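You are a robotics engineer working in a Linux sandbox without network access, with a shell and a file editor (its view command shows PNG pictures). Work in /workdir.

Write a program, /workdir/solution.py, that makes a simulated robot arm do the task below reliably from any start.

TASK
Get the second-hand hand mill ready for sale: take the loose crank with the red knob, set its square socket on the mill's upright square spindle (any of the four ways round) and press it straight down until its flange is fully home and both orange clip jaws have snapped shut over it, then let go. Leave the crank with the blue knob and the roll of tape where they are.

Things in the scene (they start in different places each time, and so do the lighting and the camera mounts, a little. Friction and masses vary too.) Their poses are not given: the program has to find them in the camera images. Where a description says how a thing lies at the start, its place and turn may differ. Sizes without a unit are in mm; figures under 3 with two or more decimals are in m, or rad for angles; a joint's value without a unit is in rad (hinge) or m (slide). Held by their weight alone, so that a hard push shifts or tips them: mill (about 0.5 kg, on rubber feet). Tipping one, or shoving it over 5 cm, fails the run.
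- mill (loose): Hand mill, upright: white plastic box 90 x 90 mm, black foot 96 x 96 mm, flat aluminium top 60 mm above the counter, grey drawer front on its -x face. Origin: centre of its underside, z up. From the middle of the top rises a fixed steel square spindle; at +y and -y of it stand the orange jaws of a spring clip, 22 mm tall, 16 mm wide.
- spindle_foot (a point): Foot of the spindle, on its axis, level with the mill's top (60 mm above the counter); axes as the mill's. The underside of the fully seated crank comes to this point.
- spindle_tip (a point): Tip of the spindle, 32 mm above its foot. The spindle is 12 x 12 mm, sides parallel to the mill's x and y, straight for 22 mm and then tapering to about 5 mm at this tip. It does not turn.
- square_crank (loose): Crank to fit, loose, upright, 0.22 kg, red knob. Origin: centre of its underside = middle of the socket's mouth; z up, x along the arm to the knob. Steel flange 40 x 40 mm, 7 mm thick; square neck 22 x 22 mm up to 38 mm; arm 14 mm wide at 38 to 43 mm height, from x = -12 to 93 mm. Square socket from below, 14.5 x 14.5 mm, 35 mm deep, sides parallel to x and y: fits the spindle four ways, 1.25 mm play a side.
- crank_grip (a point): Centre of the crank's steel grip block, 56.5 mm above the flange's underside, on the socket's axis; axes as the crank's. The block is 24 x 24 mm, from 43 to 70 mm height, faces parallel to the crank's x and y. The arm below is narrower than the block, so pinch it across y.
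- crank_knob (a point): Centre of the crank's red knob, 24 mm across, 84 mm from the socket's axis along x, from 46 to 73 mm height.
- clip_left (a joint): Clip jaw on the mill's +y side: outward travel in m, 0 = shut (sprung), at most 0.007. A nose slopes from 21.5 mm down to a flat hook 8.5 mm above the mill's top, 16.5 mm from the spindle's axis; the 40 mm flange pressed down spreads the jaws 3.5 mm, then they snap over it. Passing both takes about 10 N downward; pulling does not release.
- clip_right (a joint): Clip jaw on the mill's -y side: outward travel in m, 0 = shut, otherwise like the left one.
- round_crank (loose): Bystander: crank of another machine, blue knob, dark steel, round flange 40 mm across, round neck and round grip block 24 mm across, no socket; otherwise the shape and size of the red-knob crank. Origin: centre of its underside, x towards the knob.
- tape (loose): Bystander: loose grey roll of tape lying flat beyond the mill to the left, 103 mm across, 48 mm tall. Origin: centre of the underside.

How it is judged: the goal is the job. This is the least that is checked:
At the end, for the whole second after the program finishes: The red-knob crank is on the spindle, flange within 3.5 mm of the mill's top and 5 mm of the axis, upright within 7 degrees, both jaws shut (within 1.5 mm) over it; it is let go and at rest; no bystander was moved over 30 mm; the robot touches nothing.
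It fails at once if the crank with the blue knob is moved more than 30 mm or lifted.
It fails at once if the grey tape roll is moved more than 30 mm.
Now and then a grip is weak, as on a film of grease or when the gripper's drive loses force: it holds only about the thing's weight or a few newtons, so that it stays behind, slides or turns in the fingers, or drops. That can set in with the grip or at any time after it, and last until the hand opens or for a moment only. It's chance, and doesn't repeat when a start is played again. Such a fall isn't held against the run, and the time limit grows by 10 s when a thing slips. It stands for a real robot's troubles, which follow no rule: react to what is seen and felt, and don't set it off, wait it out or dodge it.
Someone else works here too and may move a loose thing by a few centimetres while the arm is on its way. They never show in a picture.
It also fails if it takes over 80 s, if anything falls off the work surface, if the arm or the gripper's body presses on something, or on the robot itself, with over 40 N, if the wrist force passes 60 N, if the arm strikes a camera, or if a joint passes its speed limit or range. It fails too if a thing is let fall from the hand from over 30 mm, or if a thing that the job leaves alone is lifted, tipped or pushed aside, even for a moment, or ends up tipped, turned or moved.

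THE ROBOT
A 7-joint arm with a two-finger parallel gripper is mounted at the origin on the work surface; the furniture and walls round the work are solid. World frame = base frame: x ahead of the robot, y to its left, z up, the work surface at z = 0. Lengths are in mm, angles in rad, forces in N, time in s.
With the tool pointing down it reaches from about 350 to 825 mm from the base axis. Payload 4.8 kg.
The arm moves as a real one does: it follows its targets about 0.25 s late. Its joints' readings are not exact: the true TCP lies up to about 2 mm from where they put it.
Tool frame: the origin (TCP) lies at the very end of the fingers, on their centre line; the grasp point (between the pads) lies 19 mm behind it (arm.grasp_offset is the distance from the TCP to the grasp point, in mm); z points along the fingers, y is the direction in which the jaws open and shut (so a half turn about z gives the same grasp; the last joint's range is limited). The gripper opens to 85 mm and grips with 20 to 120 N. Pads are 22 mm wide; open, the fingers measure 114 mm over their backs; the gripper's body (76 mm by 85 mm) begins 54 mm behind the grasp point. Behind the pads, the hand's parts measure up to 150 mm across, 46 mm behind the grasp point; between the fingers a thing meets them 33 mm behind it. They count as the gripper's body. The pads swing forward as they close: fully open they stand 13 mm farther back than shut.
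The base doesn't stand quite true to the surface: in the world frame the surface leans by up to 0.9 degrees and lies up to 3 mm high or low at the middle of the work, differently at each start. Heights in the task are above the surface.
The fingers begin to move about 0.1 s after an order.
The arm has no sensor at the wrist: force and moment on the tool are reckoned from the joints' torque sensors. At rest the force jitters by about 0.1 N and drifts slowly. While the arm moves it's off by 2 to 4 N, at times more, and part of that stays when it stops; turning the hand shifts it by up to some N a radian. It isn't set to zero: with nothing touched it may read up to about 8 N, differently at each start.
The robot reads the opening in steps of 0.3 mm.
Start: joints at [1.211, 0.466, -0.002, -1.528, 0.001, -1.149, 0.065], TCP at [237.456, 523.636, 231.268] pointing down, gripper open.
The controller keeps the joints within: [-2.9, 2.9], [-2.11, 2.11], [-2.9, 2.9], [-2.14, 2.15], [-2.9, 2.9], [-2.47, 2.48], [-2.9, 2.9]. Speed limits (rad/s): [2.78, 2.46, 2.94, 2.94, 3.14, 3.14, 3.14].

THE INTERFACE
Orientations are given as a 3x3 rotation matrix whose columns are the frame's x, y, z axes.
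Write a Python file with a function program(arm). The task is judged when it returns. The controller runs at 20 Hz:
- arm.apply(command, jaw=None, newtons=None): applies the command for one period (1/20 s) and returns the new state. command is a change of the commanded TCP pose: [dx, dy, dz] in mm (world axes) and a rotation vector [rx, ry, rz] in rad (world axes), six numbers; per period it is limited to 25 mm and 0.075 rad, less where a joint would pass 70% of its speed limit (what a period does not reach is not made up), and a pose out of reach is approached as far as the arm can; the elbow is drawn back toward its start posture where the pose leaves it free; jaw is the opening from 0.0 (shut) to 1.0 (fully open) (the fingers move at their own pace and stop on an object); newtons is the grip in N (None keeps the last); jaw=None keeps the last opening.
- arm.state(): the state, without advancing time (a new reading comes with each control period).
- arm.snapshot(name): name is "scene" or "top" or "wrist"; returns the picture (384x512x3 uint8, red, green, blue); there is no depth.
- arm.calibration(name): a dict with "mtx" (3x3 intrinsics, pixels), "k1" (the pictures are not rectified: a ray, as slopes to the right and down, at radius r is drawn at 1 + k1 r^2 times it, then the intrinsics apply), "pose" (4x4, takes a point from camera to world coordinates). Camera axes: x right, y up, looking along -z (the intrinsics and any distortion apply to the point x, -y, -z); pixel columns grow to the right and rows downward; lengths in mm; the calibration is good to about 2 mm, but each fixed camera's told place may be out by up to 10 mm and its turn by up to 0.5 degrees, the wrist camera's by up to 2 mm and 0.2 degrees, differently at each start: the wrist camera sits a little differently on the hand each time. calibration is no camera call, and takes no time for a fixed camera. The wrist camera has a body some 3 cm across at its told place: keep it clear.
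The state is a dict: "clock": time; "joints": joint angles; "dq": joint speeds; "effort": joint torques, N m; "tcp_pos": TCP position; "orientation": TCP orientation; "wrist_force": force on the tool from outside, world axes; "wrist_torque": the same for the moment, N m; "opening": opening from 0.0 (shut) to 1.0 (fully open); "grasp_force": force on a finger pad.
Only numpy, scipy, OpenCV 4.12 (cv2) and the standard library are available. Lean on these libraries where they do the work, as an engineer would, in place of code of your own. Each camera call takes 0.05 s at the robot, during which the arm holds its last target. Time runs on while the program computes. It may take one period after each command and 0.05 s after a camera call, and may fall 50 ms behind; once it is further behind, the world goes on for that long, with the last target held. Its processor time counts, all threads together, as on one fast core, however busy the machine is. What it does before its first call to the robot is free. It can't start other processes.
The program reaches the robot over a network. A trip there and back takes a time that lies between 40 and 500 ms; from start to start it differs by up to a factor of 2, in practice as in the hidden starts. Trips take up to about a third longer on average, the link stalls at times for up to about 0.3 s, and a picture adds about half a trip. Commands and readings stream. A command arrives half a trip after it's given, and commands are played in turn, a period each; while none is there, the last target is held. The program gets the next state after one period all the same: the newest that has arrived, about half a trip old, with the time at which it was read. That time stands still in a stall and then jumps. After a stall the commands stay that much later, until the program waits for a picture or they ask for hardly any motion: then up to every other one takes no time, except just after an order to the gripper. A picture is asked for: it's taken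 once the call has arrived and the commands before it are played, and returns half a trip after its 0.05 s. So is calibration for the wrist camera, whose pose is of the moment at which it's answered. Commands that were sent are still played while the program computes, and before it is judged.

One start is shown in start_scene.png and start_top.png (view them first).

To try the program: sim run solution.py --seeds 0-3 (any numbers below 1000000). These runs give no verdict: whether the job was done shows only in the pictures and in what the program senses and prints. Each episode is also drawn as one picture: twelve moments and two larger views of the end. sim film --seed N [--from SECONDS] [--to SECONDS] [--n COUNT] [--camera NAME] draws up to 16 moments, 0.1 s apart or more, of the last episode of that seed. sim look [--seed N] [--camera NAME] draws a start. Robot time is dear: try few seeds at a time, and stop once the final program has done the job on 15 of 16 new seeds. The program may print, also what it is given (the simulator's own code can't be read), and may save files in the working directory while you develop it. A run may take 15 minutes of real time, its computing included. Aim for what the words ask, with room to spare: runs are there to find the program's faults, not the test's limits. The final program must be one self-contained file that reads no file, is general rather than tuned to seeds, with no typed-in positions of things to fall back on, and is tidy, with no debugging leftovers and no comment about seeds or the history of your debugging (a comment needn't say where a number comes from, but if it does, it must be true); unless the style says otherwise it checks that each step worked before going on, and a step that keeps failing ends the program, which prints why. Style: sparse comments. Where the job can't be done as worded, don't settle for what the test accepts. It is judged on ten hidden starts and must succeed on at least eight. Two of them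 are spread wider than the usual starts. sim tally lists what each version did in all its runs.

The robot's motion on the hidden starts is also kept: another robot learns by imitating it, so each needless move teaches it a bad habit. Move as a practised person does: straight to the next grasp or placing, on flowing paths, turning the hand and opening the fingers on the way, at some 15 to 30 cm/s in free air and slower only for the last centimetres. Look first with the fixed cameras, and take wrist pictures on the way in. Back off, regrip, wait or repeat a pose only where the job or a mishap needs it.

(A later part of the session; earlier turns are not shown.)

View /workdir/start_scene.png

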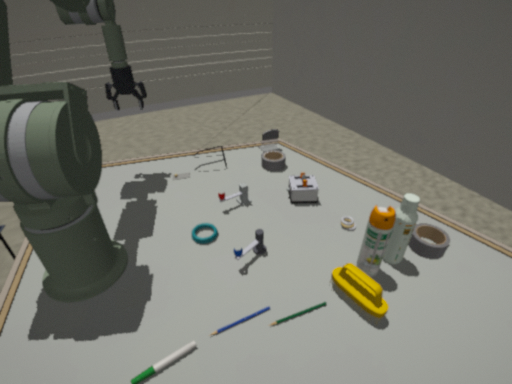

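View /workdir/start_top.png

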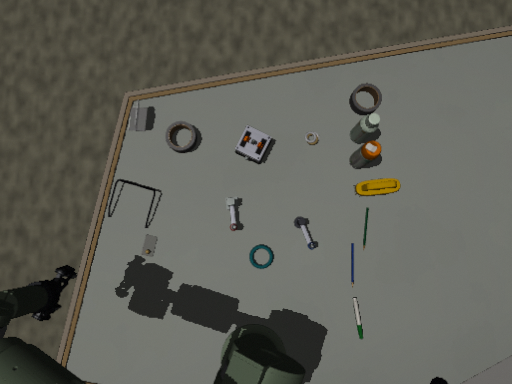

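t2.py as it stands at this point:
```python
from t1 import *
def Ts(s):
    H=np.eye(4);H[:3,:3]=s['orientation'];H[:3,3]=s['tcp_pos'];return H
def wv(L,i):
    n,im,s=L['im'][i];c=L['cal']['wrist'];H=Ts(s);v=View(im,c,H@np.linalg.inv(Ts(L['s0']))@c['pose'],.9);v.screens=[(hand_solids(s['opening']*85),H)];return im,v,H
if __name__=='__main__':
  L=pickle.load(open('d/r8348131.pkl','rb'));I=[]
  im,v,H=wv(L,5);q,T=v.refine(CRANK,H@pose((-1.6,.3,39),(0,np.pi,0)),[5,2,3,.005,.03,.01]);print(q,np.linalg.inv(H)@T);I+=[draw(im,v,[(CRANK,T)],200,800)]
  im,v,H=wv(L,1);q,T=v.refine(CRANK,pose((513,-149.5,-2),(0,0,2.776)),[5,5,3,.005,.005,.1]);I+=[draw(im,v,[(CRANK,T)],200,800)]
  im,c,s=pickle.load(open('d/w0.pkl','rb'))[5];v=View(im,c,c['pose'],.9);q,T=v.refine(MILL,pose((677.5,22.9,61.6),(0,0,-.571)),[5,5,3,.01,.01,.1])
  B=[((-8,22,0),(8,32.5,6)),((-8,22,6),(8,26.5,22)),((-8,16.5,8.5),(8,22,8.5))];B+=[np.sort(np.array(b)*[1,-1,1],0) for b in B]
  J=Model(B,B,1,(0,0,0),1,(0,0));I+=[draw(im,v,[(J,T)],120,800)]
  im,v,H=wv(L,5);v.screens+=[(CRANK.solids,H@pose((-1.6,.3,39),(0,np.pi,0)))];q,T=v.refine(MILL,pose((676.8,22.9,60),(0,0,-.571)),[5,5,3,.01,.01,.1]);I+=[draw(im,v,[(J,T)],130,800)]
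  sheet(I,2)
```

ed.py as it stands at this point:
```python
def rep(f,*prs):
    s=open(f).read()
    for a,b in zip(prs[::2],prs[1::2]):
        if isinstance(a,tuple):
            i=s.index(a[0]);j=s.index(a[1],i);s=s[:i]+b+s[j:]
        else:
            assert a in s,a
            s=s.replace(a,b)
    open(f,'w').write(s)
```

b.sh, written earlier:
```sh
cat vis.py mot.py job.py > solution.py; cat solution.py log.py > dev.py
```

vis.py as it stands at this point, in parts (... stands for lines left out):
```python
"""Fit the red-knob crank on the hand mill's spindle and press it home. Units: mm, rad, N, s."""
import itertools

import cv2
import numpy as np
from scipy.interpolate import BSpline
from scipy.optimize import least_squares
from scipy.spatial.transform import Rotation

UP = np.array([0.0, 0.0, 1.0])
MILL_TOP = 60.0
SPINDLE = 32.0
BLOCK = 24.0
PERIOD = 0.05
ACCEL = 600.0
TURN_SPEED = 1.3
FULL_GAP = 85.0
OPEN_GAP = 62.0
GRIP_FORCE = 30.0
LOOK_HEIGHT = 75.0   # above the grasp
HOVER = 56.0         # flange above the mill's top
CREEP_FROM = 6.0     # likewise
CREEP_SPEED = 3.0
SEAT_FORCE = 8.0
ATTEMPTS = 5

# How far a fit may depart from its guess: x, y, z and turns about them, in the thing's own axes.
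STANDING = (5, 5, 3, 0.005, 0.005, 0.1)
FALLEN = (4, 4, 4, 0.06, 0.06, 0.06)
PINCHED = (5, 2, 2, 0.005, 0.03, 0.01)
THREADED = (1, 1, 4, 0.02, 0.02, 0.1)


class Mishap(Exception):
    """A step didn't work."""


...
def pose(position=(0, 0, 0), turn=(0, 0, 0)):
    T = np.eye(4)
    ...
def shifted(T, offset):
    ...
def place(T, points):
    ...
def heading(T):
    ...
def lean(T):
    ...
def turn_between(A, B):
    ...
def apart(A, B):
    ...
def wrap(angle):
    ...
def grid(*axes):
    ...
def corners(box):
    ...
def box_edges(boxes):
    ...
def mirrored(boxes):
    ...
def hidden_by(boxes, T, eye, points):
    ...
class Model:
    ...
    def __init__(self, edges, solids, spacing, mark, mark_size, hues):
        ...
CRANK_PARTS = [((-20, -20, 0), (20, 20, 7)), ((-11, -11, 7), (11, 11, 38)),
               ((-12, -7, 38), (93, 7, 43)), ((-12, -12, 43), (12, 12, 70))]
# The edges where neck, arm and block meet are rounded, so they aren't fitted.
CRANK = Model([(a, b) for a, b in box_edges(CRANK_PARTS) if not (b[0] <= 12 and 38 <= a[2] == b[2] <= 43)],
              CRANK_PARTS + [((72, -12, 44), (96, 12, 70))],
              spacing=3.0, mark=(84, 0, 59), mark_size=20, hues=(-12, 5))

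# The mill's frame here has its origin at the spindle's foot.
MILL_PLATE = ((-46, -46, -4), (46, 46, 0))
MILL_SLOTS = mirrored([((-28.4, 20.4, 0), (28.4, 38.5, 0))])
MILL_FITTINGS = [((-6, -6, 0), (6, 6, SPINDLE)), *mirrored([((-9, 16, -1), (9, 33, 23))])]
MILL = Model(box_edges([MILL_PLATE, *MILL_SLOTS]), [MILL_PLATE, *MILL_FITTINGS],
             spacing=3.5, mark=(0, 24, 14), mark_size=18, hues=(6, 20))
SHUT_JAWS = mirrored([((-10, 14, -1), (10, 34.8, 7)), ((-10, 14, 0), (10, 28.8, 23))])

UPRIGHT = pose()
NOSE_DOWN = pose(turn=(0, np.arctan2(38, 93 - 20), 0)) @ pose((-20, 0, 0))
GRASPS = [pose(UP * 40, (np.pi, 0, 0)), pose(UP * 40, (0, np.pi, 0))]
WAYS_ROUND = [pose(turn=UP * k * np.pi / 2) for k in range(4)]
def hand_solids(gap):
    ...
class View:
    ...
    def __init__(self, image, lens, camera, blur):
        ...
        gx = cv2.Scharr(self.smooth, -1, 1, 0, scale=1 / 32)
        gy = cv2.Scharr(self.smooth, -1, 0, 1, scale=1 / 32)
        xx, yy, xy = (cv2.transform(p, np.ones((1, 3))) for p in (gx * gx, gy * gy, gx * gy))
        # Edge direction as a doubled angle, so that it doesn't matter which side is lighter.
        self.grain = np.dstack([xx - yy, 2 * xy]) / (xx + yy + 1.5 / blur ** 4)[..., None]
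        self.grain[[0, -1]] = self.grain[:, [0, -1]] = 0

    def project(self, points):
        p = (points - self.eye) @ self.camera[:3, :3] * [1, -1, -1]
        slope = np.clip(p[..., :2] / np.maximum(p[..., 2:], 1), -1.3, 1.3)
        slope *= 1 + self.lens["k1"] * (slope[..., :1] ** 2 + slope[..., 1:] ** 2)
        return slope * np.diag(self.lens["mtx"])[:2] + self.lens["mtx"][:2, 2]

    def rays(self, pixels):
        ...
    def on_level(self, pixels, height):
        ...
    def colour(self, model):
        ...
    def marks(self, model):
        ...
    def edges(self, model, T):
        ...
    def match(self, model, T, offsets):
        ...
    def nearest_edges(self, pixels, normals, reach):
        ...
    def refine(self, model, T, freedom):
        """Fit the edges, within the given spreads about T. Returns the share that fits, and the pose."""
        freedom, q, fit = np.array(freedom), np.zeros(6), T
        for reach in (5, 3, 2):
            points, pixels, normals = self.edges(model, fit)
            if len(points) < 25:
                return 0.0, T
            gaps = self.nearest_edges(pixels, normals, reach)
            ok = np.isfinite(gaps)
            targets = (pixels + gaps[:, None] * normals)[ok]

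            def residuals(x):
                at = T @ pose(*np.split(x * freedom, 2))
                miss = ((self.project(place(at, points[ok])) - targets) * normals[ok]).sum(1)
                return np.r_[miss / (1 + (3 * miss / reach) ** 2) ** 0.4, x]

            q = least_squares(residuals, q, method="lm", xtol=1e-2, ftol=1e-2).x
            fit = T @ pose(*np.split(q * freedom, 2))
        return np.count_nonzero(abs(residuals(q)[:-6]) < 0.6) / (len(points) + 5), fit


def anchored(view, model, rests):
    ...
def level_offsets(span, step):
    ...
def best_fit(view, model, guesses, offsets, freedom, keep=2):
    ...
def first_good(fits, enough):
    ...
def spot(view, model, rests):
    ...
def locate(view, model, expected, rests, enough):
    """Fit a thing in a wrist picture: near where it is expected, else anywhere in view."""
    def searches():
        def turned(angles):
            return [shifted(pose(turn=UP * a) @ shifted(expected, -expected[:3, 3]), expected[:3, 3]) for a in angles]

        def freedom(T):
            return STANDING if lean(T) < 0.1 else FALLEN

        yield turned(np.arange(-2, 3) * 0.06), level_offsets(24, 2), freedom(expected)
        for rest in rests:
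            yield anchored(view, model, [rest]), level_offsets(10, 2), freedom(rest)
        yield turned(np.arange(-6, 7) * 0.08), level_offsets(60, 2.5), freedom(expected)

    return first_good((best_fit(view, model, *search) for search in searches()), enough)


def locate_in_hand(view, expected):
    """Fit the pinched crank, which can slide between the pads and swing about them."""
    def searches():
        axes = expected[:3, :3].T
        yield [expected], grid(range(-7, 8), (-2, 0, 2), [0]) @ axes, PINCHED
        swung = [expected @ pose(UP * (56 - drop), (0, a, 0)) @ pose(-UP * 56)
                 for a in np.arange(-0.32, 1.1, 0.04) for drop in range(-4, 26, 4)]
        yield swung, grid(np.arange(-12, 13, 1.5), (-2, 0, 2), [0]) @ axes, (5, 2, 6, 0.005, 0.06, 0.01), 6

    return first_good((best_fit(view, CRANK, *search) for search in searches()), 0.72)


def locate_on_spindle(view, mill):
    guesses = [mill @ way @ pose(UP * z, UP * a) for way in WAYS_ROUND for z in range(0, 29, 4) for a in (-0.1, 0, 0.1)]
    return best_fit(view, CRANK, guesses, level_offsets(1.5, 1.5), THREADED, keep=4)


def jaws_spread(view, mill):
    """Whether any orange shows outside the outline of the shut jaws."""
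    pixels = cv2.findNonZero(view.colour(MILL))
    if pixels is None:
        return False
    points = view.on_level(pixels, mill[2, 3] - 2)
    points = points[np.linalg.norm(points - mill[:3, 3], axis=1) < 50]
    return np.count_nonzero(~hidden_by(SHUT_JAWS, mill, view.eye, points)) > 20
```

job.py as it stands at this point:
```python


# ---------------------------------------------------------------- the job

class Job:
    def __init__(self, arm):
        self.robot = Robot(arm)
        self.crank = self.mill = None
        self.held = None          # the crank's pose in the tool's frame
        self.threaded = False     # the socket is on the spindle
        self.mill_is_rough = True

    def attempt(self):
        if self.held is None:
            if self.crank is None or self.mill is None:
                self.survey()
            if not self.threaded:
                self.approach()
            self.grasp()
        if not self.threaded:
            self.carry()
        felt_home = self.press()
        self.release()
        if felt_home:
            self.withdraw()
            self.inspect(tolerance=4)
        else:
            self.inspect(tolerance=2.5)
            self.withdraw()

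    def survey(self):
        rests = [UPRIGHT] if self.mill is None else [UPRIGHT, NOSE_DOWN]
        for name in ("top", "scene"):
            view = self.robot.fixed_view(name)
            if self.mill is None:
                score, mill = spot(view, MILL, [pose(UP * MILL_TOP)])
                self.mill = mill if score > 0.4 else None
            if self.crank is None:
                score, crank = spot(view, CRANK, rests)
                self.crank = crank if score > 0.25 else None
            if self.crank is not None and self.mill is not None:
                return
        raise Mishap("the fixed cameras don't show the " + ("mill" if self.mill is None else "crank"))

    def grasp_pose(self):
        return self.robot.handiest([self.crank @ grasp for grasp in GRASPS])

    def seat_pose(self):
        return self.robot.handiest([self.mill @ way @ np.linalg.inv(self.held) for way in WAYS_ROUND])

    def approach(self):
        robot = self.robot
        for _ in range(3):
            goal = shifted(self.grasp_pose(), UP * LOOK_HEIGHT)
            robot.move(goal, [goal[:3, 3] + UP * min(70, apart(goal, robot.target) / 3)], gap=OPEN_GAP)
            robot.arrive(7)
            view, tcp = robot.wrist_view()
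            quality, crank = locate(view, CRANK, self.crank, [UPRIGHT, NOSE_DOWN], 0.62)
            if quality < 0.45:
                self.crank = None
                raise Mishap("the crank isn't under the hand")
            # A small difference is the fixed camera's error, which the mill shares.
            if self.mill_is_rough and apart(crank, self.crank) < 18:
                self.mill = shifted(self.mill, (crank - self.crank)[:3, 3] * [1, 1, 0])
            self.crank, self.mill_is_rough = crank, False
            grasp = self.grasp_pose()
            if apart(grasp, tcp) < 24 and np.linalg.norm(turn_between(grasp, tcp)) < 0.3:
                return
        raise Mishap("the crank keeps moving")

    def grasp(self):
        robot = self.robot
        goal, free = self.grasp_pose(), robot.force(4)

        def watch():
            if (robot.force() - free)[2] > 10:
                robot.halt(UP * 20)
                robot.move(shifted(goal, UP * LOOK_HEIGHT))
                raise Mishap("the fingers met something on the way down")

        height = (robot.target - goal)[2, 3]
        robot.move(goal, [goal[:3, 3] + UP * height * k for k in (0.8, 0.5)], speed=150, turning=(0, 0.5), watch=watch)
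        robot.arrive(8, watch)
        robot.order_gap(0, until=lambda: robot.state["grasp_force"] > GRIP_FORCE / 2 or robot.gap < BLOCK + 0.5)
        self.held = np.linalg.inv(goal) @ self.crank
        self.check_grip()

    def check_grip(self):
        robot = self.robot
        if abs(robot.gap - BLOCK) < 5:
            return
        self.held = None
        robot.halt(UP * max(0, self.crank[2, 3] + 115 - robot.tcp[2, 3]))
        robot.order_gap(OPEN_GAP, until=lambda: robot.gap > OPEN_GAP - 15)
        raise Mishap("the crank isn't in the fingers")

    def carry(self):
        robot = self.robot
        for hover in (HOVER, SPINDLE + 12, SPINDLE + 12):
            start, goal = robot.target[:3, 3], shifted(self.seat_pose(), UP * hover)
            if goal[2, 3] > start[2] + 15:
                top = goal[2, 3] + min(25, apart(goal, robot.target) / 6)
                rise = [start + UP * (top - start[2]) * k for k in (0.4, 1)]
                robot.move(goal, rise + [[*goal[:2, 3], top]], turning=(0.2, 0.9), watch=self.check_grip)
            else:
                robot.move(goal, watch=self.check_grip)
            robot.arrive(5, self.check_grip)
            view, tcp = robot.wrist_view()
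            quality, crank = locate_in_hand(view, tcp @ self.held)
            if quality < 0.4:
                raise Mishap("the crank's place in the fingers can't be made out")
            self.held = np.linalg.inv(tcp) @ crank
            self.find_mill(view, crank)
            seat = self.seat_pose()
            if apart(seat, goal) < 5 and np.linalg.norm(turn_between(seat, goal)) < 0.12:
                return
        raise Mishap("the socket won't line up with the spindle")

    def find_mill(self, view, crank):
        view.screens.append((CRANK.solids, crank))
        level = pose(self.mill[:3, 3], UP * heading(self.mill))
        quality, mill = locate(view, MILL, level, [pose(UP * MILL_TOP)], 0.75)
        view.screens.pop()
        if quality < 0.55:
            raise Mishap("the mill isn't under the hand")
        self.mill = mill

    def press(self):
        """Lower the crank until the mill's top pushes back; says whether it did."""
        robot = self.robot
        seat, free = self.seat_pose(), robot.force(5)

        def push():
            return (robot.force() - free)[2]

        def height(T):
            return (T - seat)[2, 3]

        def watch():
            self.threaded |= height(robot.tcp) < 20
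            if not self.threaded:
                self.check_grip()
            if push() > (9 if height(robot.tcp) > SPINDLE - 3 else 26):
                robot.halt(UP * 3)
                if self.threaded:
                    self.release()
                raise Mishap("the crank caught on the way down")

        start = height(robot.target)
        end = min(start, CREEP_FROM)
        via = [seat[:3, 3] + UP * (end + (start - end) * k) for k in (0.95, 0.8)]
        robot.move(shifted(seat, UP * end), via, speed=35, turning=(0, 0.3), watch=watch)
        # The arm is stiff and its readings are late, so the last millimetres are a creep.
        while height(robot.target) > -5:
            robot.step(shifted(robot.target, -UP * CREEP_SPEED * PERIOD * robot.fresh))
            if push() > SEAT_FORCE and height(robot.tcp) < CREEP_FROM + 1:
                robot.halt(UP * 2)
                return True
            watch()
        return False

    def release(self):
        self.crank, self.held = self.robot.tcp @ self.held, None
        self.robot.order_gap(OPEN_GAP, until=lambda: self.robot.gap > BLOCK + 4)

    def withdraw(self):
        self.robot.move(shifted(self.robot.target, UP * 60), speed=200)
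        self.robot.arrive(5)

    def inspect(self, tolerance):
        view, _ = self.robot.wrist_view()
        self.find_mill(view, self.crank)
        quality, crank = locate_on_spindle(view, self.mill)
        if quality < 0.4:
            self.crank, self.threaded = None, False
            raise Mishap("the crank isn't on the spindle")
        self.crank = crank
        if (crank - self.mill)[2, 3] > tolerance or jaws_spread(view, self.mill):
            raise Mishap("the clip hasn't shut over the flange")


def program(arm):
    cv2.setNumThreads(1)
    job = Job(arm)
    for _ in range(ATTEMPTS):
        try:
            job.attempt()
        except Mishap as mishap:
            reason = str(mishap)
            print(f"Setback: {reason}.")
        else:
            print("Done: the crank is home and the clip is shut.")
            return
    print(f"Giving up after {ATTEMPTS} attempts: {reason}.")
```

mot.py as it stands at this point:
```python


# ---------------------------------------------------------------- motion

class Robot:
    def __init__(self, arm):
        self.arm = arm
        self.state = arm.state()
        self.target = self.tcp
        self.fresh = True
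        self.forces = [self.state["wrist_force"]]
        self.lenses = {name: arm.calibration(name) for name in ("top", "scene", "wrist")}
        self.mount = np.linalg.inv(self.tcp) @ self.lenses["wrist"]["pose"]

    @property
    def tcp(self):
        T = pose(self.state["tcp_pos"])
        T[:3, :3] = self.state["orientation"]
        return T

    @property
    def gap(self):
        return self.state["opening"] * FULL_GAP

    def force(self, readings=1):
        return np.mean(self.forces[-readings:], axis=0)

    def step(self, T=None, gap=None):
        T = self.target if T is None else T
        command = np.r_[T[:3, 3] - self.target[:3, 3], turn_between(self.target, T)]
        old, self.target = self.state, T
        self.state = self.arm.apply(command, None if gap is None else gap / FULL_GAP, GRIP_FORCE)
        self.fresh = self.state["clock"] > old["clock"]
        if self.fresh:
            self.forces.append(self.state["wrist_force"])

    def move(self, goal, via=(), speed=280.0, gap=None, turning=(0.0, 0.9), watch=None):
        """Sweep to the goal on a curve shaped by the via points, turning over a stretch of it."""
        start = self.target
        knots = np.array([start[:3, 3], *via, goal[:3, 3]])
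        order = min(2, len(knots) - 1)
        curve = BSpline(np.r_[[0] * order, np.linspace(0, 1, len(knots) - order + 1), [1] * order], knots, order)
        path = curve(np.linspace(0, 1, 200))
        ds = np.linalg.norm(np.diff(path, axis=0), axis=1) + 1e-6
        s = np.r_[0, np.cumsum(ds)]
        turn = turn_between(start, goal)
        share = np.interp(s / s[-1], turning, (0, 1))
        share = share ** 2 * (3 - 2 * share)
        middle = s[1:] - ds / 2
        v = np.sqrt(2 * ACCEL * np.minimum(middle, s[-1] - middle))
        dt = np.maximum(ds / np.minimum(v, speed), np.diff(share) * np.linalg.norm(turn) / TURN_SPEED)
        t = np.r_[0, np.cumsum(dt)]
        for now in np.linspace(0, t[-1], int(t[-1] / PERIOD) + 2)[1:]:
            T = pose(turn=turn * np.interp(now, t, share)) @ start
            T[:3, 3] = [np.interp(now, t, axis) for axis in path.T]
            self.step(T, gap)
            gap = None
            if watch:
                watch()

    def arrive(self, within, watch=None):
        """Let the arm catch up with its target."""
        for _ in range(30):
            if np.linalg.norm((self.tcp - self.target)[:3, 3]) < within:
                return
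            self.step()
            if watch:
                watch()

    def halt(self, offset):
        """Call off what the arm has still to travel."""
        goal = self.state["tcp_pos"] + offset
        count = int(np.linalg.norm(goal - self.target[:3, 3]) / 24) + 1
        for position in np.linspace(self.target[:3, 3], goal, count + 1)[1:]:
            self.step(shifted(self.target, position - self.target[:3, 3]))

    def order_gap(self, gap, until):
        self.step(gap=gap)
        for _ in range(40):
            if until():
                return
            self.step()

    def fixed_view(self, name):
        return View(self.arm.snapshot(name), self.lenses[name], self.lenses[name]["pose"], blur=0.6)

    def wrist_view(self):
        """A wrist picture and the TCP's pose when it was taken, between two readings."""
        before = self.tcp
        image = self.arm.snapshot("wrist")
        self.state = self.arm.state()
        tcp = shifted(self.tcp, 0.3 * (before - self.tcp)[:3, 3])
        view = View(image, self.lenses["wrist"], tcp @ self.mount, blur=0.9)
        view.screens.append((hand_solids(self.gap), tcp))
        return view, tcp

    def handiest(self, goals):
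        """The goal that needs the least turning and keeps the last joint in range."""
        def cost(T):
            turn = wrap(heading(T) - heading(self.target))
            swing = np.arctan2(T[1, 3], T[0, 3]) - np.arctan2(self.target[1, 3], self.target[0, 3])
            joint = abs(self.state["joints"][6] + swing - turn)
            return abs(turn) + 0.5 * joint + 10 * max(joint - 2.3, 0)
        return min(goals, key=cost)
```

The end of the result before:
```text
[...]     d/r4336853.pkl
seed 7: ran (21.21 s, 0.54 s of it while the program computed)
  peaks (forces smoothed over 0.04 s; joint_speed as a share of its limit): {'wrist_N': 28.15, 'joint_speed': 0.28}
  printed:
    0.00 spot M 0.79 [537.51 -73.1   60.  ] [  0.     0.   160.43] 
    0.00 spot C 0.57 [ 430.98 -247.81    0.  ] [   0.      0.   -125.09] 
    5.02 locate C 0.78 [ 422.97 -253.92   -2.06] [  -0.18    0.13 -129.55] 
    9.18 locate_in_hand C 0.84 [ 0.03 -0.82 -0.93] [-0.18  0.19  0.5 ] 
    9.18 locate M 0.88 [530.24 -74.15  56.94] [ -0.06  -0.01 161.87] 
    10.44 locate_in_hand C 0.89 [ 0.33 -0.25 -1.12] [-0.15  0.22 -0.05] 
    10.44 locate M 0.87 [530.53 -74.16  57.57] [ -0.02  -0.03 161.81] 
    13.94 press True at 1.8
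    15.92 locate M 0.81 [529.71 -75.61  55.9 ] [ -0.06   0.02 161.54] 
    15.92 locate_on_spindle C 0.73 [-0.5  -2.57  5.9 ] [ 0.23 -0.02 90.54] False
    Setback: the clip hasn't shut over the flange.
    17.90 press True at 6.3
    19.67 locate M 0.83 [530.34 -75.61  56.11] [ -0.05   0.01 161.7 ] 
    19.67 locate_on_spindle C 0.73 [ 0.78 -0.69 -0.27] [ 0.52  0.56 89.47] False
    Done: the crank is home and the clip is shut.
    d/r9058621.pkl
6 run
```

```bash
cd /workdir; cat > t4.py <<'E'
from t2 import *
I=[]
for f,i,G,m in(('4133796',2,1,0),('4751263',4,0,0),('4336853',2,0,0),('4133796',4,0,(606,26,-27.8)),('9058621',4,0,(530,-75,161.5)),('1090492',3,0,(550,71,165.8))):
    L=pickle.load(open(f'd/r{f}.pkl','rb'));im,v,H=wv(L,i)
    if m:
        q,M=locate(v,MILL,pose((*m[:2],57),UP*np.radians(m[2])),[],.6);q,T=locate_on_spindle(v,M);print(q,(np.linalg.inv(M)@T)[:3,3]);I.append(draw(im,v,[(CRANK,T),(MILL,M)],240,660))
    else:
        q,T=locate_in_hand(v,H@np.linalg.inv(GRASPS[G]));print(q,(np.linalg.inv(H)@T)[:3,2:].T);I.append(draw(im,v,[(CRANK,T)],240,660))
sheet(I,3)
E
python3 t4.py
```

View /workdir/m.png

```text
0.6716417910447762 [[-0.02  0.01 -1.  ]
 [ 2.68  0.04 37.91]]
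0.722972972972973 [[ 0.05  0.   -1.  ]
 [-1.56 -0.2  40.31]]
0.6753246753246753 [[ 0.01 -0.   -1.  ]
 [ 1.86  0.27 36.68]]
0.6888888888888889 [1.99 0.13 3.23]
0.7142857142857143 [-0.27 -1.67  2.3 ]
0.6804123711340206 [ 0.21 -0.48  0.42]
```

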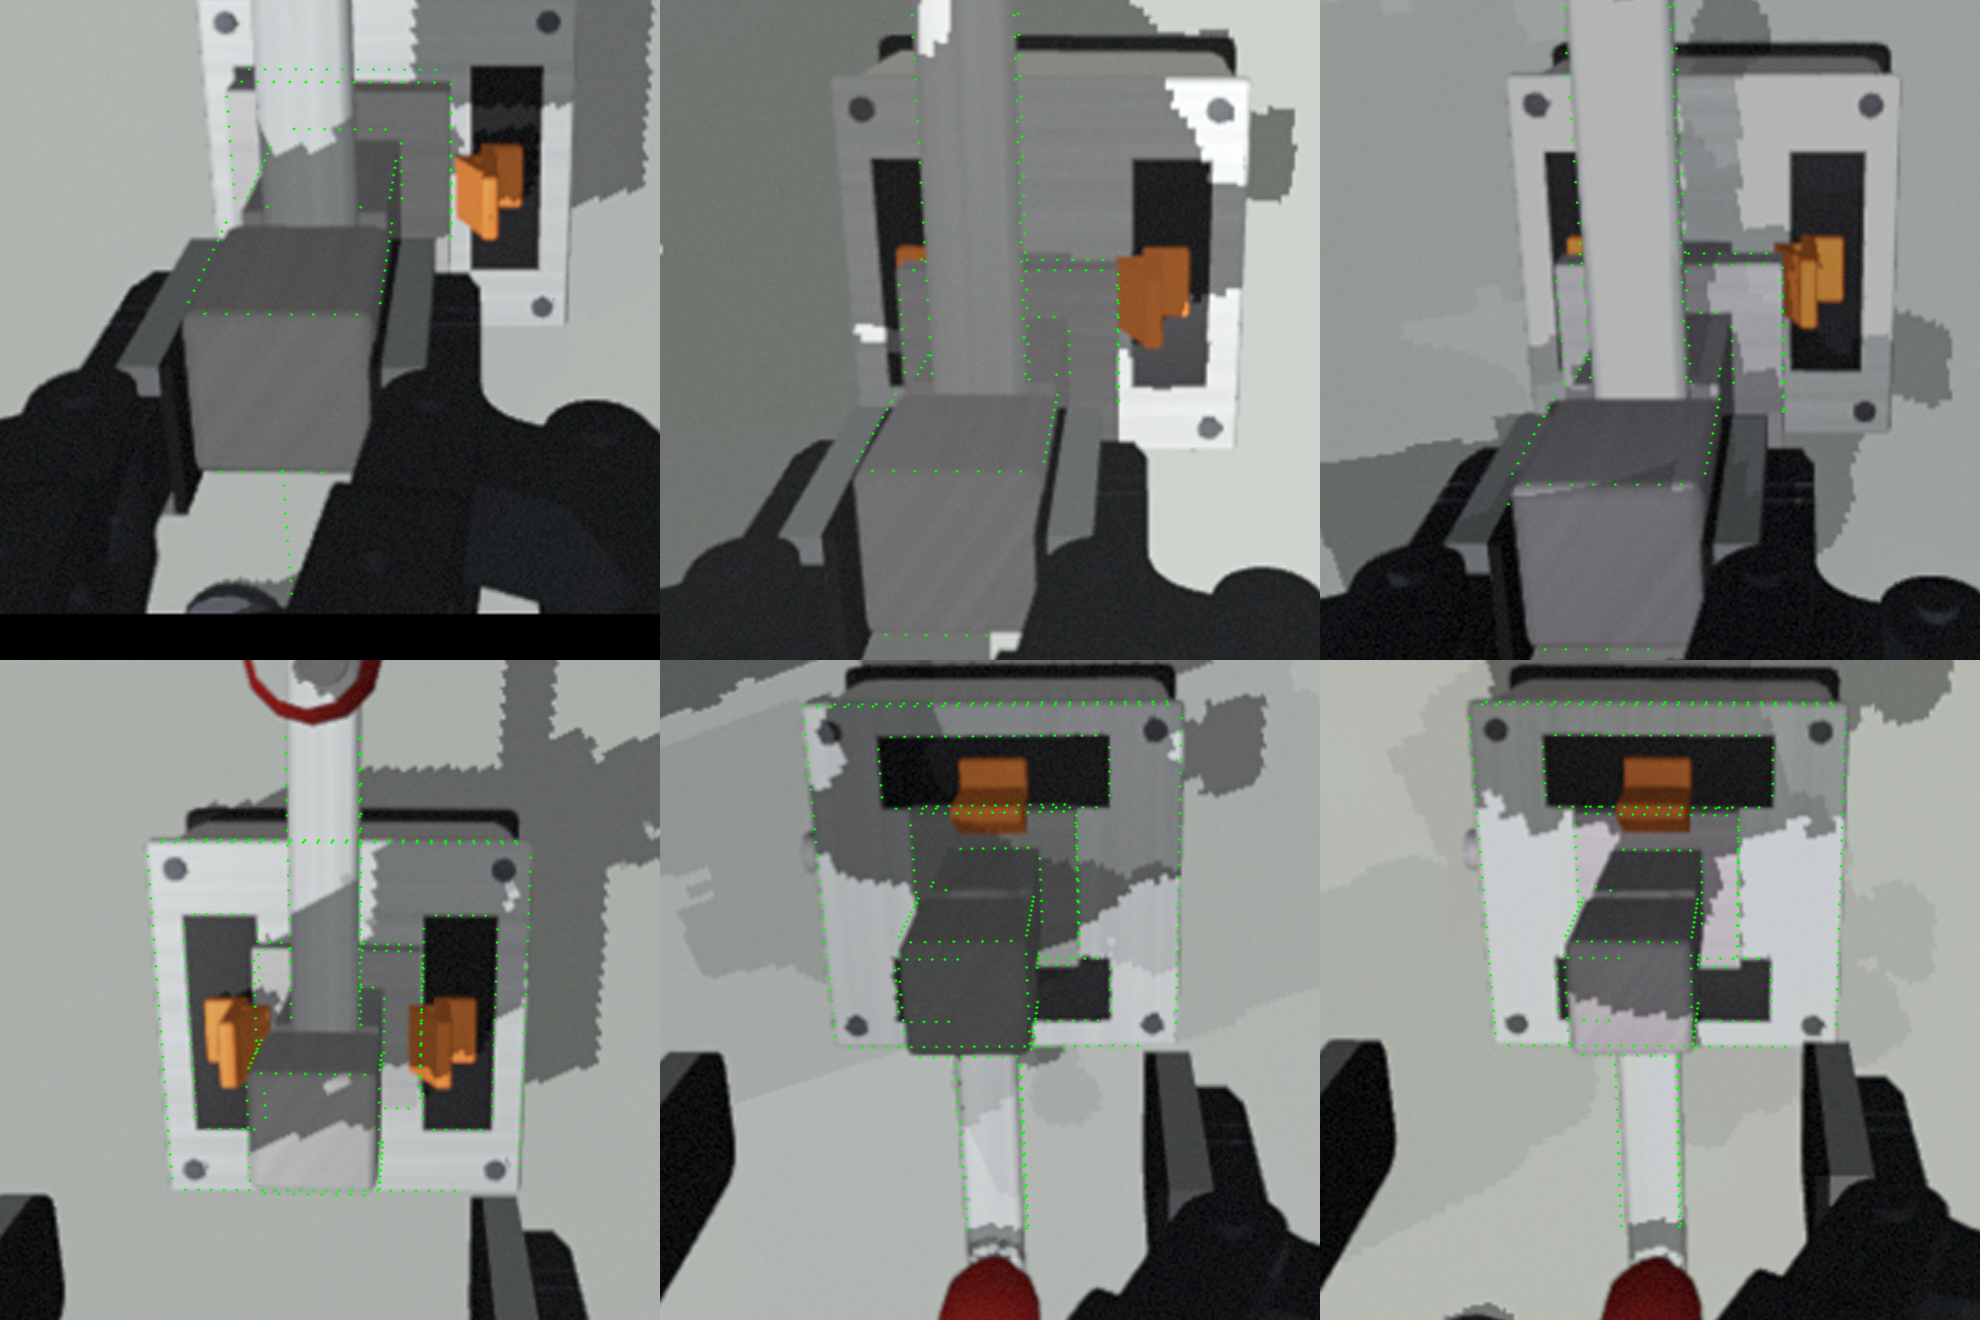

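```bash
cd /workdir; cat > t5.py <<'E'
from t2 import *
import os
for f in sorted(glob.glob('d/r*.pkl'),key=os.path.getmtime):
    L=pickle.load(open(f,'rb'));S=[s for _,_,s in L['s']]
    hv=[i for i,x in enumerate(L['im']) if x[0]=='wrist' and .2<x[2]['opening']<.3];t0=L['im'][hv[-1]][2]['clock']
    f0=np.mean([s['wrist_force'][2] for s in S if s['clock']<t0][-5:]);A=np.array([(s['tcp_pos'][2],s['wrist_force'][2]-f0) for s in S if s['clock']>t0 and s['opening']<.3])
    zc=np.sort(A[:,0])[2];A[:,0]-=zc;B=A[:np.argmax(A[:,0]<.7)];B=B[B[:,0]<19]
    print(f,' '.join('%.1f:%.0f'%tuple(b) for b in B[:22]))
    for i in hv[:2]:
        im,v,H=wv(L,i);G=0 if v.colour(CRANK)[:190].sum()>80 else 1;E=H@np.linalg.inv(GRASPS[G]);o=''
        for fr in((5,2,.5,.003,.004,.005),(5,2,2,.005,.03,.01)):
            q,T=best_fit(v,CRANK,[E],grid(range(-7,8),(-2,-1,0,1,2),[0])@E[:3,:3].T,fr);D=np.linalg.inv(E)@T
            o+='   q %.2f m %.2f %s pitch %.1f'%(q,v.match(CRANK,T,np.zeros((1,3)))[0],D[:3,3],np.degrees(D[0,2]))
        print('    ',G,o)
E
python3 t5.py
```

```text
d/r8348131.pkl 18.5:-1 17.4:-0 16.5:1 15.7:2 15.0:2 14.6:3 13.8:4 13.0:4 12.0:5 10.9:5 9.8:3 8.8:2 7.2:1 5.9:1 4.8:1 3.7:2 2.8:2 1.9:1 1.0:0
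     1    q 0.84 m 0.70 [1.9  0.28 0.14] pitch -0.1   q 0.84 m 0.71 [1.74 0.34 0.8 ] pitch -0.4
     1    q 0.87 m 0.72 [1.93 0.28 0.12] pitch -0.1   q 0.86 m 0.73 [1.76 0.34 0.81] pitch -0.4
d/r7663392.pkl 18.9:0 17.5:1 14.6:3 13.0:4 11.1:5 9.3:1 7.5:2 5.3:1 3.8:1 2.7:2 2.0:1 1.7:-0 1.4:1 1.2:2 1.0:1 0.9:1
     1    q 0.66 m 0.65 [-0.15  0.24  0.29] pitch -0.0   q 0.72 m 0.66 [-0.53  0.3   1.62] pitch -0.5
d/r8062260.pkl 18.1:2 16.4:4 14.3:6 12.4:7 10.8:16 8.4:3 6.2:3 4.8:2 2.2:2
     1    q 0.78 m 0.76 [ 0.17  0.49 -0.26] pitch -0.1   q 0.84 m 0.73 [ 0.46  0.44 -1.19] pitch 0.1
     1    q 0.82 m 0.74 [ 0.18  0.59 -0.3 ] pitch -0.1   q 0.85 m 0.72 [ 0.41  0.53 -1.02] pitch 0.0
d/r8744279.pkl 17.5:-0 15.5:2 13.9:3 12.3:5 10.7:7 8.3:2 6.4:2 4.7:1 3.4:1 2.6:2 2.2:2 1.8:-1 1.7:-1 1.7:-0 1.6:0 1.4:1 1.2:-2 0.9:0
     1    q 0.67 m 0.68 [-0.15 -2.02  0.5 ] pitch 0.1   q 0.82 m 0.70 [-0.85 -1.8   2.57] pitch -0.3
d/r836035.pkl 16.5:5 15.4:5 13.0:8 12.0:8 10.7:17 8.6:3 5.8:3 4.4:3 2.8:3 1.6:2
     0    q 0.71 m 0.63 [0.01 0.19 0.19] pitch -0.1   q 0.75 m 0.65 [0.28 0.27 0.42] pitch -0.3
     0    q 0.70 m 0.65 [0.05 0.21 0.19] pitch -0.2   q 0.73 m 0.65 [0.19 0.27 0.29] pitch -0.3
d/r1090492.pkl 18.8:2 17.3:2 15.5:4 13.7:6 11.7:8 10.6:12 8.7:3 7.0:3 5.3:3 4.1:3 3.3:3 2.9:3 2.7:3 2.6:3 2.4:3 2.2:3 2.0:3 1.8:-2 1.6:1 1.5:1 1.3:1 1.2:1
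     1    q 0.76 m 0.69 [-0.25  0.62 -0.39] pitch -0.2   q 0.82 m 0.70 [ 0.17  0.54 -1.63] pitch -0.1
d/r3847490.pkl 18.6:1 17.5:1 15.3:3 13.7:5 12.6:5 11.0:6 8.9:2 7.5:3 6.5:3 5.5:2 4.9:2 4.7:2 4.7:2 4.6:1 4.6:2 4.6:1 4.5:2 4.5:2 4.4:2 4.1:2 3.7:2 3.4:2
     1    q 0.89 m 0.72 [ 0.49 -0.58  0.38] pitch -0.1   q 0.80 m 0.72 [ 0.14 -0.43  1.53] pitch -0.4
d/r4133796.pkl 18.4:1 16.6:3 15.1:3 13.9:4 12.3:5 10.8:6 10.0:9 8.3:1 7.2:1 6.4:1 6.0:1 5.7:1 5.7:1 5.7:1 5.6:1 5.6:1 5.6:1 5.5:1 5.3:1 5.0:1 4.8:2 4.5:1
     0    q 0.68 m 0.67 [-0.23  0.11  0.15] pitch 0.1   q 0.64 m 0.69 [-0.12  0.15  0.61] pitch 0.3
     0    q 0.74 m 0.68 [-0.24  0.11  0.07] pitch 0.0   q 0.72 m 0.69 [-0.15  0.12  0.35] pitch 0.2
d/r4751263.pkl 18.1:0 15.5:3 13.5:5 10.8:7 9.9:9 7.5:2 6.2:3 5.1:3 4.7:3 4.3:4 4.2:3 3.9:3 3.7:3 3.5:3 3.3:3 3.1:3 3.0:3 2.8:3 2.6:3 2.4:3 2.2:3 2.1:3
     0    q 0.70 m 0.63 [0.31 0.23 0.23] pitch -0.2   q 0.76 m 0.64 [0.64 0.34 0.4 ] pitch -0.5
     0    q 0.63 m 0.59 [ 1.81  0.07 -0.16] pitch 0.1   q 0.70 m 0.60 [ 0.72  0.13 -0.01] pitch 1.1
d/r4336853.pkl 17.8:0 15.4:2 13.7:4 12.4:6 11.0:7 10.4:15 9.7:1 9.4:3 8.8:3 8.3:3 8.0:3 7.7:2 7.5:3 7.5:3 7.5:3 6.6:3 6.2:3 5.9:3 5.6:3 5.4:3 5.2:3 5.0:2
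     0    q 0.63 m 0.60 [1.04 0.05 0.01] pitch 0.0   q 0.64 m 0.62 [ 1.06 -0.04  0.31] pitch 0.3
d/r9058621.pkl 16.6:1 15.3:2 14.4:3 13.9:4 13.5:4 13.3:3 12.9:4 12.9:4 11.2:5 9.4:-1 8.5:2 6.9:1 6.1:1 5.2:0 4.6:1 4.4:1 4.3:0 4.3:-0 4.3:0 4.3:0 4.2:0 4.2:0
     1    q 0.77 m 0.67 [-0.21 -0.68 -0.11] pitch -0.0   q 0.84 m 0.67 [ 0.04 -0.8  -0.94] pitch 0.2
     1    q 0.72 m 0.71 [-0.2  -0.7  -0.15] pitch 0.0   q 0.84 m 0.72 [ 0.32 -0.97 -1.88] pitch 0.4
```

```bash
cd /workdir; python3 - <<'E'
from ed import rep
rep('vis.py',"((-46, -46, -4), (46, 46, 0))","((-46, -46, -3), (46, 46, 0))",
"PINCHED = (5, 2, 2, 0.005, 0.03, 0.01)","PINCHED = (5, 2, 1.2, 0.003, 0.008, 0.005)\nSLIPPED = (5, 2, 5, 0.003, 0.05, 0.005)",
"THREADED = (1, 1, 4, 0.02, 0.02, 0.1)","THREADED = (0.5, 0.5, 3, 0.01, 0.01, 0.1)",
"CREEP_FROM = 6.0     # likewise\n","NOSE = 10.5          # flange above the mill's top where the clip resists most\n",
"        return np.count_nonzero(abs(residuals(q)[:-6]) < 0.6) / (len(points) + 5), fit","        inliers = np.count_nonzero(abs(residuals(q)[:-6]) < 0.6) / (len(points) + 5)\n        return (inliers + self.match(model, fit, np.zeros((1, 3)))[0]) / 2, fit",
"Returns the share that fits, and the pose.","Returns a quality up to 1, and the pose.",
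("    def searches():\n        axes","def jaws_spread"),'''    offsets = grid(np.arange(-12, 13, 1.2), (-2, 0, 2), [0]) @ expected[:3, :3].T
    swung = [expected @ pose(UP * (56 - drop), (0, a, 0)) @ pose(-UP * 56)
             for a in np.arange(-0.3, 1.2, 0.05) for drop in range(-5, 26, 5)]
    firm = best_fit(view, CRANK, [expected], offsets, PINCHED)
    slipped = best_fit(view, CRANK, swung, offsets, SLIPPED, keep=4)
    return slipped if slipped[0] > firm[0] + 0.07 else firm


def locate_on_spindle(view, mill):
    guesses = [mill @ way @ pose(UP * z, UP * a)
               for way in WAYS_ROUND for z in range(0, 29, 4) for a in (-0.14, -0.07, 0, 0.07, 0.14)]
    with view.screened(MILL, mill):
        return best_fit(view, CRANK, guesses, level_offsets(1, 1), THREADED, keep=3)


''',
"    def project(self",'''    @contextmanager
    def screened(self, model, T):
        self.screens.append((model.solids, T))
        yield
        self.screens.pop()

    def project(self''',"import itertools\n","import itertools\nfrom contextlib import contextmanager\n")
rep('job.py',
("        felt_home = self.press()","    def survey"),'''        felt_home = self.press()
        self.release()
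        if felt_home:
            self.withdraw()
        if not (self.inspect() and felt_home):
            raise Mishap("the flange isn't home under the clip")

''',
'''        raise Mishap("the fixed cameras''','''        if apart(self.robot.target, self.parked) > 20:
            self.robot.move(self.parked, [[*self.robot.target[:2, 3], self.parked[2, 3]]])
            self.robot.arrive(30)
        raise Mishap("the fixed cameras''',
"        self.crank = self.mill = None\n","        self.parked = self.robot.target\n        self.crank = self.mill = None\n",
("        self.held = None\n        robot.halt","    def carry"),'''        self.held, self.threaded = None, False
        tcp = robot.tcp
        if apart(tcp, self.crank) < 30:
            robot.halt(UP * (max(tcp[2, 3], robot.target[2, 3]) - tcp[2, 3]), gap=OPEN_GAP)
        else:
            robot.halt(UP * 10)
            self.seek_dropped(tcp)
        raise Mishap("the crank isn't in the fingers")

    def seek_dropped(self, where):
        robot = self.robot
        robot.move(shifted(where, UP * (200 - where[2, 3])), gap=OPEN_GAP)
        robot.arrive(7)
        view, _ = robot.wrist_view()
        fits = [best_fit(view, CRANK, anchored(view, CRANK, [rest]), level_offsets(10, 2), FALLEN) for rest in RESTS]
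        quality, crank = max(fits, key=lambda f: f[0])
        if apart(where, self.mill) < 50:
            mill_quality, mill = locate(view, MILL, self.mill, [MILL_REST], 0.6)
            if mill_quality > 0.45:
                self.mill = mill
                threaded = locate_on_spindle(view, mill)
                if threaded[0] > max(quality, 0.5):
                    self.threaded, (quality, crank) = True, threaded
        self.crank = crank if quality > 0.45 else None

''',
("        view.screens.append((CRANK.solids, crank))","        if quality < 0.55"),'''        level = pose(self.mill[:3, 3], UP * heading(self.mill))
        with view.screened(CRANK, crank):
            quality, mill = locate(view, MILL, level, [MILL_REST], 0.68)
''',"quality < 0.55","quality < 0.5","[pose(UP * MILL_TOP)]","[MILL_REST]","[UPRIGHT, NOSE_DOWN]","RESTS","RESTS, 0.62","RESTS, 0.58",
("        seat, free = self.seat_pose()","    def release"),'''        seat, free = self.seat_pose(), robot.force(5)
        felt = []

        def height(T):
            return (T - seat)[2, 3]

        def watch():
            at, push = height(robot.tcp), (robot.force() - free)[2]
            felt.append((push, at))
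            self.threaded |= at < 20
            if not self.threaded:
                self.check_grip()
            if push > (9 if at > SPINDLE - 3 else 26):
                robot.halt(UP * 3)
                if self.threaded:
                    self.release()
                    self.inspect()
                raise Mishap("the crank caught on the way down")

        start = height(robot.target)
        end = min(start, 7)
        via = [seat[:3, 3] + UP * (end + (start - end) * k) for k in (0.95, 0.8)]
        robot.move(shifted(seat, UP * end), via, speed=35, turning=(0, 0.3), watch=watch)
        # The arm is stiff and its readings are late, so it must creep onto the mill's top.
        # Passing the clip's nose tells where that is better than the picture does.
        while height(robot.target) > -5:
            push, at = (robot.force() - free)[2], height(robot.tcp)
            peak, nose = max((f for f in felt if abs(f[1] - NOSE - 1) < 6), default=(0, 0))
            passed = peak > 3.5 and at < nose - 1.5
            if push > SEAT_FORCE and at < (nose - NOSE + 2.5 if passed else 5):
                robot.halt(UP * 2)
                return True
            room = height(robot.target) - (nose - NOSE + 1.5) if passed else 0
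            robot.step(shifted(robot.target, -UP * np.clip(room, CREEP_SPEED * PERIOD, 0.8) * robot.fresh))
            felt.append(((robot.force() - free)[2], height(robot.tcp)))
            if height(robot.tcp) > 5:
                watch()
        return False

''',
("    def inspect","\n\ndef program"),'''    def inspect(self):
        """Whether the flange is seen below the clip's hooks, with the jaws shut."""
        view, _ = self.robot.wrist_view()
        self.find_mill(view, self.crank)
        quality, self.crank = locate_on_spindle(view, self.mill)
        if quality < 0.45:
            self.threaded = False
            self.seek_dropped(self.robot.tcp)
            raise Mishap("the crank isn't on the spindle")
        return (self.crank - self.mill)[2, 3] < 7 and not jaws_spread(view, self.mill)
''')
rep('vis.py',"GRASPS =","RESTS = [UPRIGHT, NOSE_DOWN]\nMILL_REST = pose(UP * MILL_TOP)\nGRASPS =")
rep('mot.py',"def halt(self, offset)","def halt(self, offset, gap=None)","position - self.target[:3, 3]))","position - self.target[:3, 3]), gap)")
E
sh b.sh; sim run dev.py --seeds 8-15 | grep -v drawn
```

```text
seed 8: ran (16.13 s, 0.82 s of it while the program computed)
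  peaks (forces smoothed over 0.04 s; joint_speed as a share of its limit): {'wrist_N': 15.7, 'joint_speed': 0.43}; upsets: ['square_crank was moved 16 mm at 2.8 s']
  printed:
    0.00 spot M 0.77 [648.78 -22.11  60.  ] [   0.      0.   -159.46] 
    0.00 spot C 0.46 [482.97 191.3    0.  ] [  0.    0.  154.7] 
    3.85 locate C 0.71 [488.54 212.41  -3.42] [ -0.03   0.07 158.13] 
    8.38 locate_in_hand C 0.67 [-1.26 -0.92  1.45] [-0.05 -0.18  0.04] 
    8.38 locate M 0.87 [645.23 -17.8   56.83] [   0.04   -0.1  -159.95] 
    9.69 locate_in_hand C 0.72 [-0.04  0.09  0.22] [-0.06 -0.09  0.08] 
    9.69 locate M 0.87 [645.61 -17.9   57.51] [   0.08   -0.12 -159.83] 
    12.93 press True at -0.0
    14.56 locate M 0.89 [645.34 -19.02  55.81] [   0.07   -0.15 -159.88] 
    14.56 locate_on_spindle C 0.77 [ 0.   -0.61 -0.93] [ 0.04 -0.26 -0.71] False
    Done: the crank is home and the clip is shut.
    d/r1908898.pkl
seed 9: ran (16.43 s, 0.9 s of it while the program computed)
  peaks (forces smoothed over 0.04 s; joint_speed as a share of its limit): {'wrist_N': 47.13, 'joint_speed': 0.19}; upsets: ['square_crank was moved 22 mm at 2.2 s']
  printed:
    0.00 spot M 0.76 [641.52   6.51  60.  ] [   0.      0.   -159.46] 
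    0.00 spot C 0.49 [476.05 272.83   0.  ] [ 0.    0.   68.75] 
    2.98 locate C 0.67 [445.04 254.59  -3.91] [ 0.02  0.04 71.59] 
    4.25 locate C 0.70 [444.35 254.03  -8.1 ] [ 0.17  0.03 72.09] 
    8.75 locate_in_hand C 0.68 [ 0.62 -0.17  2.47] [ 0.02  0.11 -0.29] 
    8.75 locate M 0.86 [627.65   2.87  55.05] [   0.08   -0.13 -160.52] 
    10.03 locate_in_hand C 0.66 [ 0.44 -0.17  0.79] [ 0.01  0.06 -0.08] 
    10.03 locate M 0.86 [627.58   3.17  55.14] [   0.04   -0.1  -160.46] 
    13.01 press True at 1.6
    14.88 locate M 0.88 [627.94   3.88  54.46] [   0.04   -0.18 -160.39] 
    14.88 locate_on_spindle C 0.73 [-0.13  0.83 -1.43] [   0.06   -0.05 -179.42] False
    Done: the crank is home and the clip is shut.
    d/r5221923.pkl
seed 10: ran (21.74 s, 0.85 s of it while the program computed)
  peaks (forces smoothed over 0.04 s; joint_speed as a share of its limit): {'wrist_N': 30.47, 'joint_speed': 0.23}
  printed:
    0.00 spot M 0.82 [614.66   0.14  60.  ] [  0.    0.  154.7] 
    0.00 spot C 0.36 [ 578.87 -183.44    0.  ] [  0.     0.   137.51] 
    4.80 locate C 0.76 [ 578.41 -179.56   -3.59] [ -0.04  -0.24 143.93] 
    Setback: the crank isn't in the fingers.
    9.47 locate C 0.75 [ 578.15 -178.37   -3.63] [ -0.2   -0.31 143.06] 
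    13.60 locate_in_hand C 0.72 [-1.12 -1.48 -0.68] [-0.11 -0.32 -0.22] 
    13.60 locate M 0.91 [611.81  -3.5   58.06] [ -0.01  -0.09 156.17] 
    15.12 locate_in_hand C 0.68 [0.01 0.16 0.12] [-0.1  -0.07 -0.13] 
    15.12 locate M 0.91 [612.17  -1.6   57.54] [  0.04  -0.16 156.27] 
    18.44 press True at 0.2
    20.17 locate M 0.92 [612.27  -1.68  55.91] [ -0.01  -0.16 156.39] 
    20.17 locate_on_spindle C 0.78 [ 0.6  -0.94 -1.89] [ 0.09 -0.37 -0.48] False
    Done: the crank is home and the clip is shut.
    d/r7565551.pkl
seed 11: ran (15.32 s, 0.6 s of it while the program computed)
  peaks (forces smoothed over 0.04 s; joint_speed as a share of its limit): {'wrist_N': 27.07, 'joint_speed': 0.19}
  printed:
    0.00 spot M 0.77 [593.19 -34.86  60.  ] [  0.     0.   148.97] 
    0.00 spot C 0.44 [556.4  147.24   0.  ] [  0.     0.   160.43] 
    3.59 locate C 0.84 [564.42 147.81  -5.45] [ -0.17   0.14 162.79] 
    8.33 locate_in_hand C 0.76 [0.08 0.52 0.02] [ 0.   -0.15  0.11] 
    8.33 locate M 0.89 [599.96 -35.51  55.73] [ -0.07   0.02 148.08] 
    12.07 press True at 0.9
    13.72 locate M 0.89 [600.49 -34.01  53.41] [  0.02   0.06 147.97] 
    13.72 locate_on_spindle C 0.84 [-0.39  1.29  0.31] [0.63 0.14 0.4 ] False
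    Done: the crank is home and the clip is shut.
    d/r698324.pkl
seed 12: ran (15.21 s, 0.7 s of it while the program computed)
  peaks (forces smoothed over 0.04 s; joint_speed as a share of its limit): {'wrist_N': 27.54, 'joint_speed': 0.52}
  printed:
    0.00 spot M 0.79 [654.07 -36.38  60.  ] [ 0.    0.   17.19] 
    0.00 spot C 0.57 [489.01 153.52   0.  ] [  0.     0.   -44.87] 
    3.71 locate C 0.79 [487.9  141.29  -3.56] [  0.03  -0.01 -44.51] 
    8.16 locate_in_hand C 0.69 [-2.96 -0.53 -0.15] [-0.06 -0.28  0.21] 
    8.16 locate M 0.90 [652.64 -42.8   61.56] [-0.11 -0.09 18.34] 
    11.89 press True at -0.0
    13.63 locate M 0.89 [652.16 -42.25  61.14] [-0.13 -0.12 18.51] 
    13.63 locate_on_spindle C 0.73 [1.58 0.06 3.44] [ -0.29  -0.44 -91.49] False
    Done: the crank is home and the clip is shut.
    d/r9885492.pkl
seed 13: ran (17.42 s, 0.88 s of it while the program computed)
  peaks (forces smoothed over 0.04 s; joint_speed as a share of its limit): {'wrist_N': 46.53, 'joint_speed': 0.27}; upsets: ['square_crank was moved 32 mm at 2.7 s']
  printed:
    0.00 spot M 0.83 [558.22  63.95  60.  ] [  0.     0.   -16.23] 
    0.00 spot C 0.55 [470.46 -54.76   0.  ] [  0.     0.   -33.41] 
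    3.92 locate C 0.74 [440.86 -88.04  -5.57] [ -0.16  -0.08 -29.97] 
    5.24 locate C 0.74 [440.26 -86.68  -5.55] [ -0.38   0.02 -28.42] 
    9.38 locate_in_hand C 0.62 [ 0.6  -0.58  1.84] [-0.03  0.07 -0.07] 
    9.38 locate M 0.85 [544.85  58.14  58.62] [  0.03   0.03 -15.91] 
    10.57 locate_in_hand C 0.62 [-0.17  0.02 -0.34] [ 0.06 -0.09 -0.03] 
    10.57 locate M 0.87 [545.02  58.72  58.22] [ -0.03   0.09 -16.03] 
    14.16 press True at -1.4
    15.82 locate M 0.87 [544.66  57.66  57.35] [  0.     0.15 -16.13] 
    15.82 locate_on_spindle C 0.72 [ 0.73  0.64 -1.79] [-0.46  0.23 -0.14] False
    Done: the crank is home and the clip is shut.
    d/r3659140.pkl
seed 14: ran (13.52 s, 0.63 s of it while the program computed)
  peaks (forces smoothed over 0.04 s; joint_speed as a share of its limit): {'wrist_N': 33.5, 'joint_speed': 0.17}
  printed:
    0.00 spot M 0.80 [636.55  37.41  60.  ] [   0.      0.   -153.74] 
    0.00 spot C 0.47 [474.61 310.95   0.  ] [   0.      0.   -136.55] 
    2.84 locate C 0.79 [472.86 296.82  -0.04] [  -0.18    0.16 -136.88] 
    7.19 locate_in_hand C 0.72 [-0.03  0.55 -1.19] [-0.06 -0.51  0.21] 
    7.19 locate M 0.79 [636.28  25.85  57.1 ] [   0.02    0.01 -154.63] 
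    10.39 press True at 4.2
    11.97 locate M 0.85 [634.58  25.25  55.9 ] [   0.03    0.06 -154.84] 
    11.97 locate_on_spindle C 0.75 [-0.82 -0.34 -0.75] [0.43 0.78 1.57] False
    Done: the crank is home and the clip is shut.
    d/r1265256.pkl
seed 15: ran (15.37 s, 0.88 s of it while the program computed)
  peaks (forces smoothed over 0.04 s; joint_speed as a share of its limit): {'wrist_N': 36.04, 'joint_speed': 0.22}
  printed:
    0.00 spot M 0.74 [615.11  56.57  60.  ] [  0.     0.   148.97] 
    0.00 spot C 0.39 [442.14 266.35   0.  ] [  0.     0.   177.62] 
    3.07 locate C 0.83 [443.48 258.19  -0.08] [ -0.26  -0.1  171.93] 
    7.63 locate_in_hand C 0.69 [ 0.11 -2.05  0.3 ] [-0.09 -0.39  0.1 ] 
    7.63 locate M 0.89 [612.86  54.74  56.04] [  0.    -0.07 149.03] 
    8.99 locate_in_hand C 0.72 [-0.09  0.04  0.32] [-0.06 -0.09  0.14] 
    8.99 locate M 0.89 [613.2   54.76  55.71] [ -0.01  -0.06 149.23] 
    11.90 press True at 4.1
    13.79 locate M 0.89 [613.09  54.86  54.59] [ -0.05  -0.06 149.24] 
    13.79 locate_on_spindle C 0.81 [ 1.52 -0.51 -1.54] [-0.13 -0.02 -0.45] False
    Done: the crank is home and the clip is shut.
    d/r8271708.pkl
8 run
```

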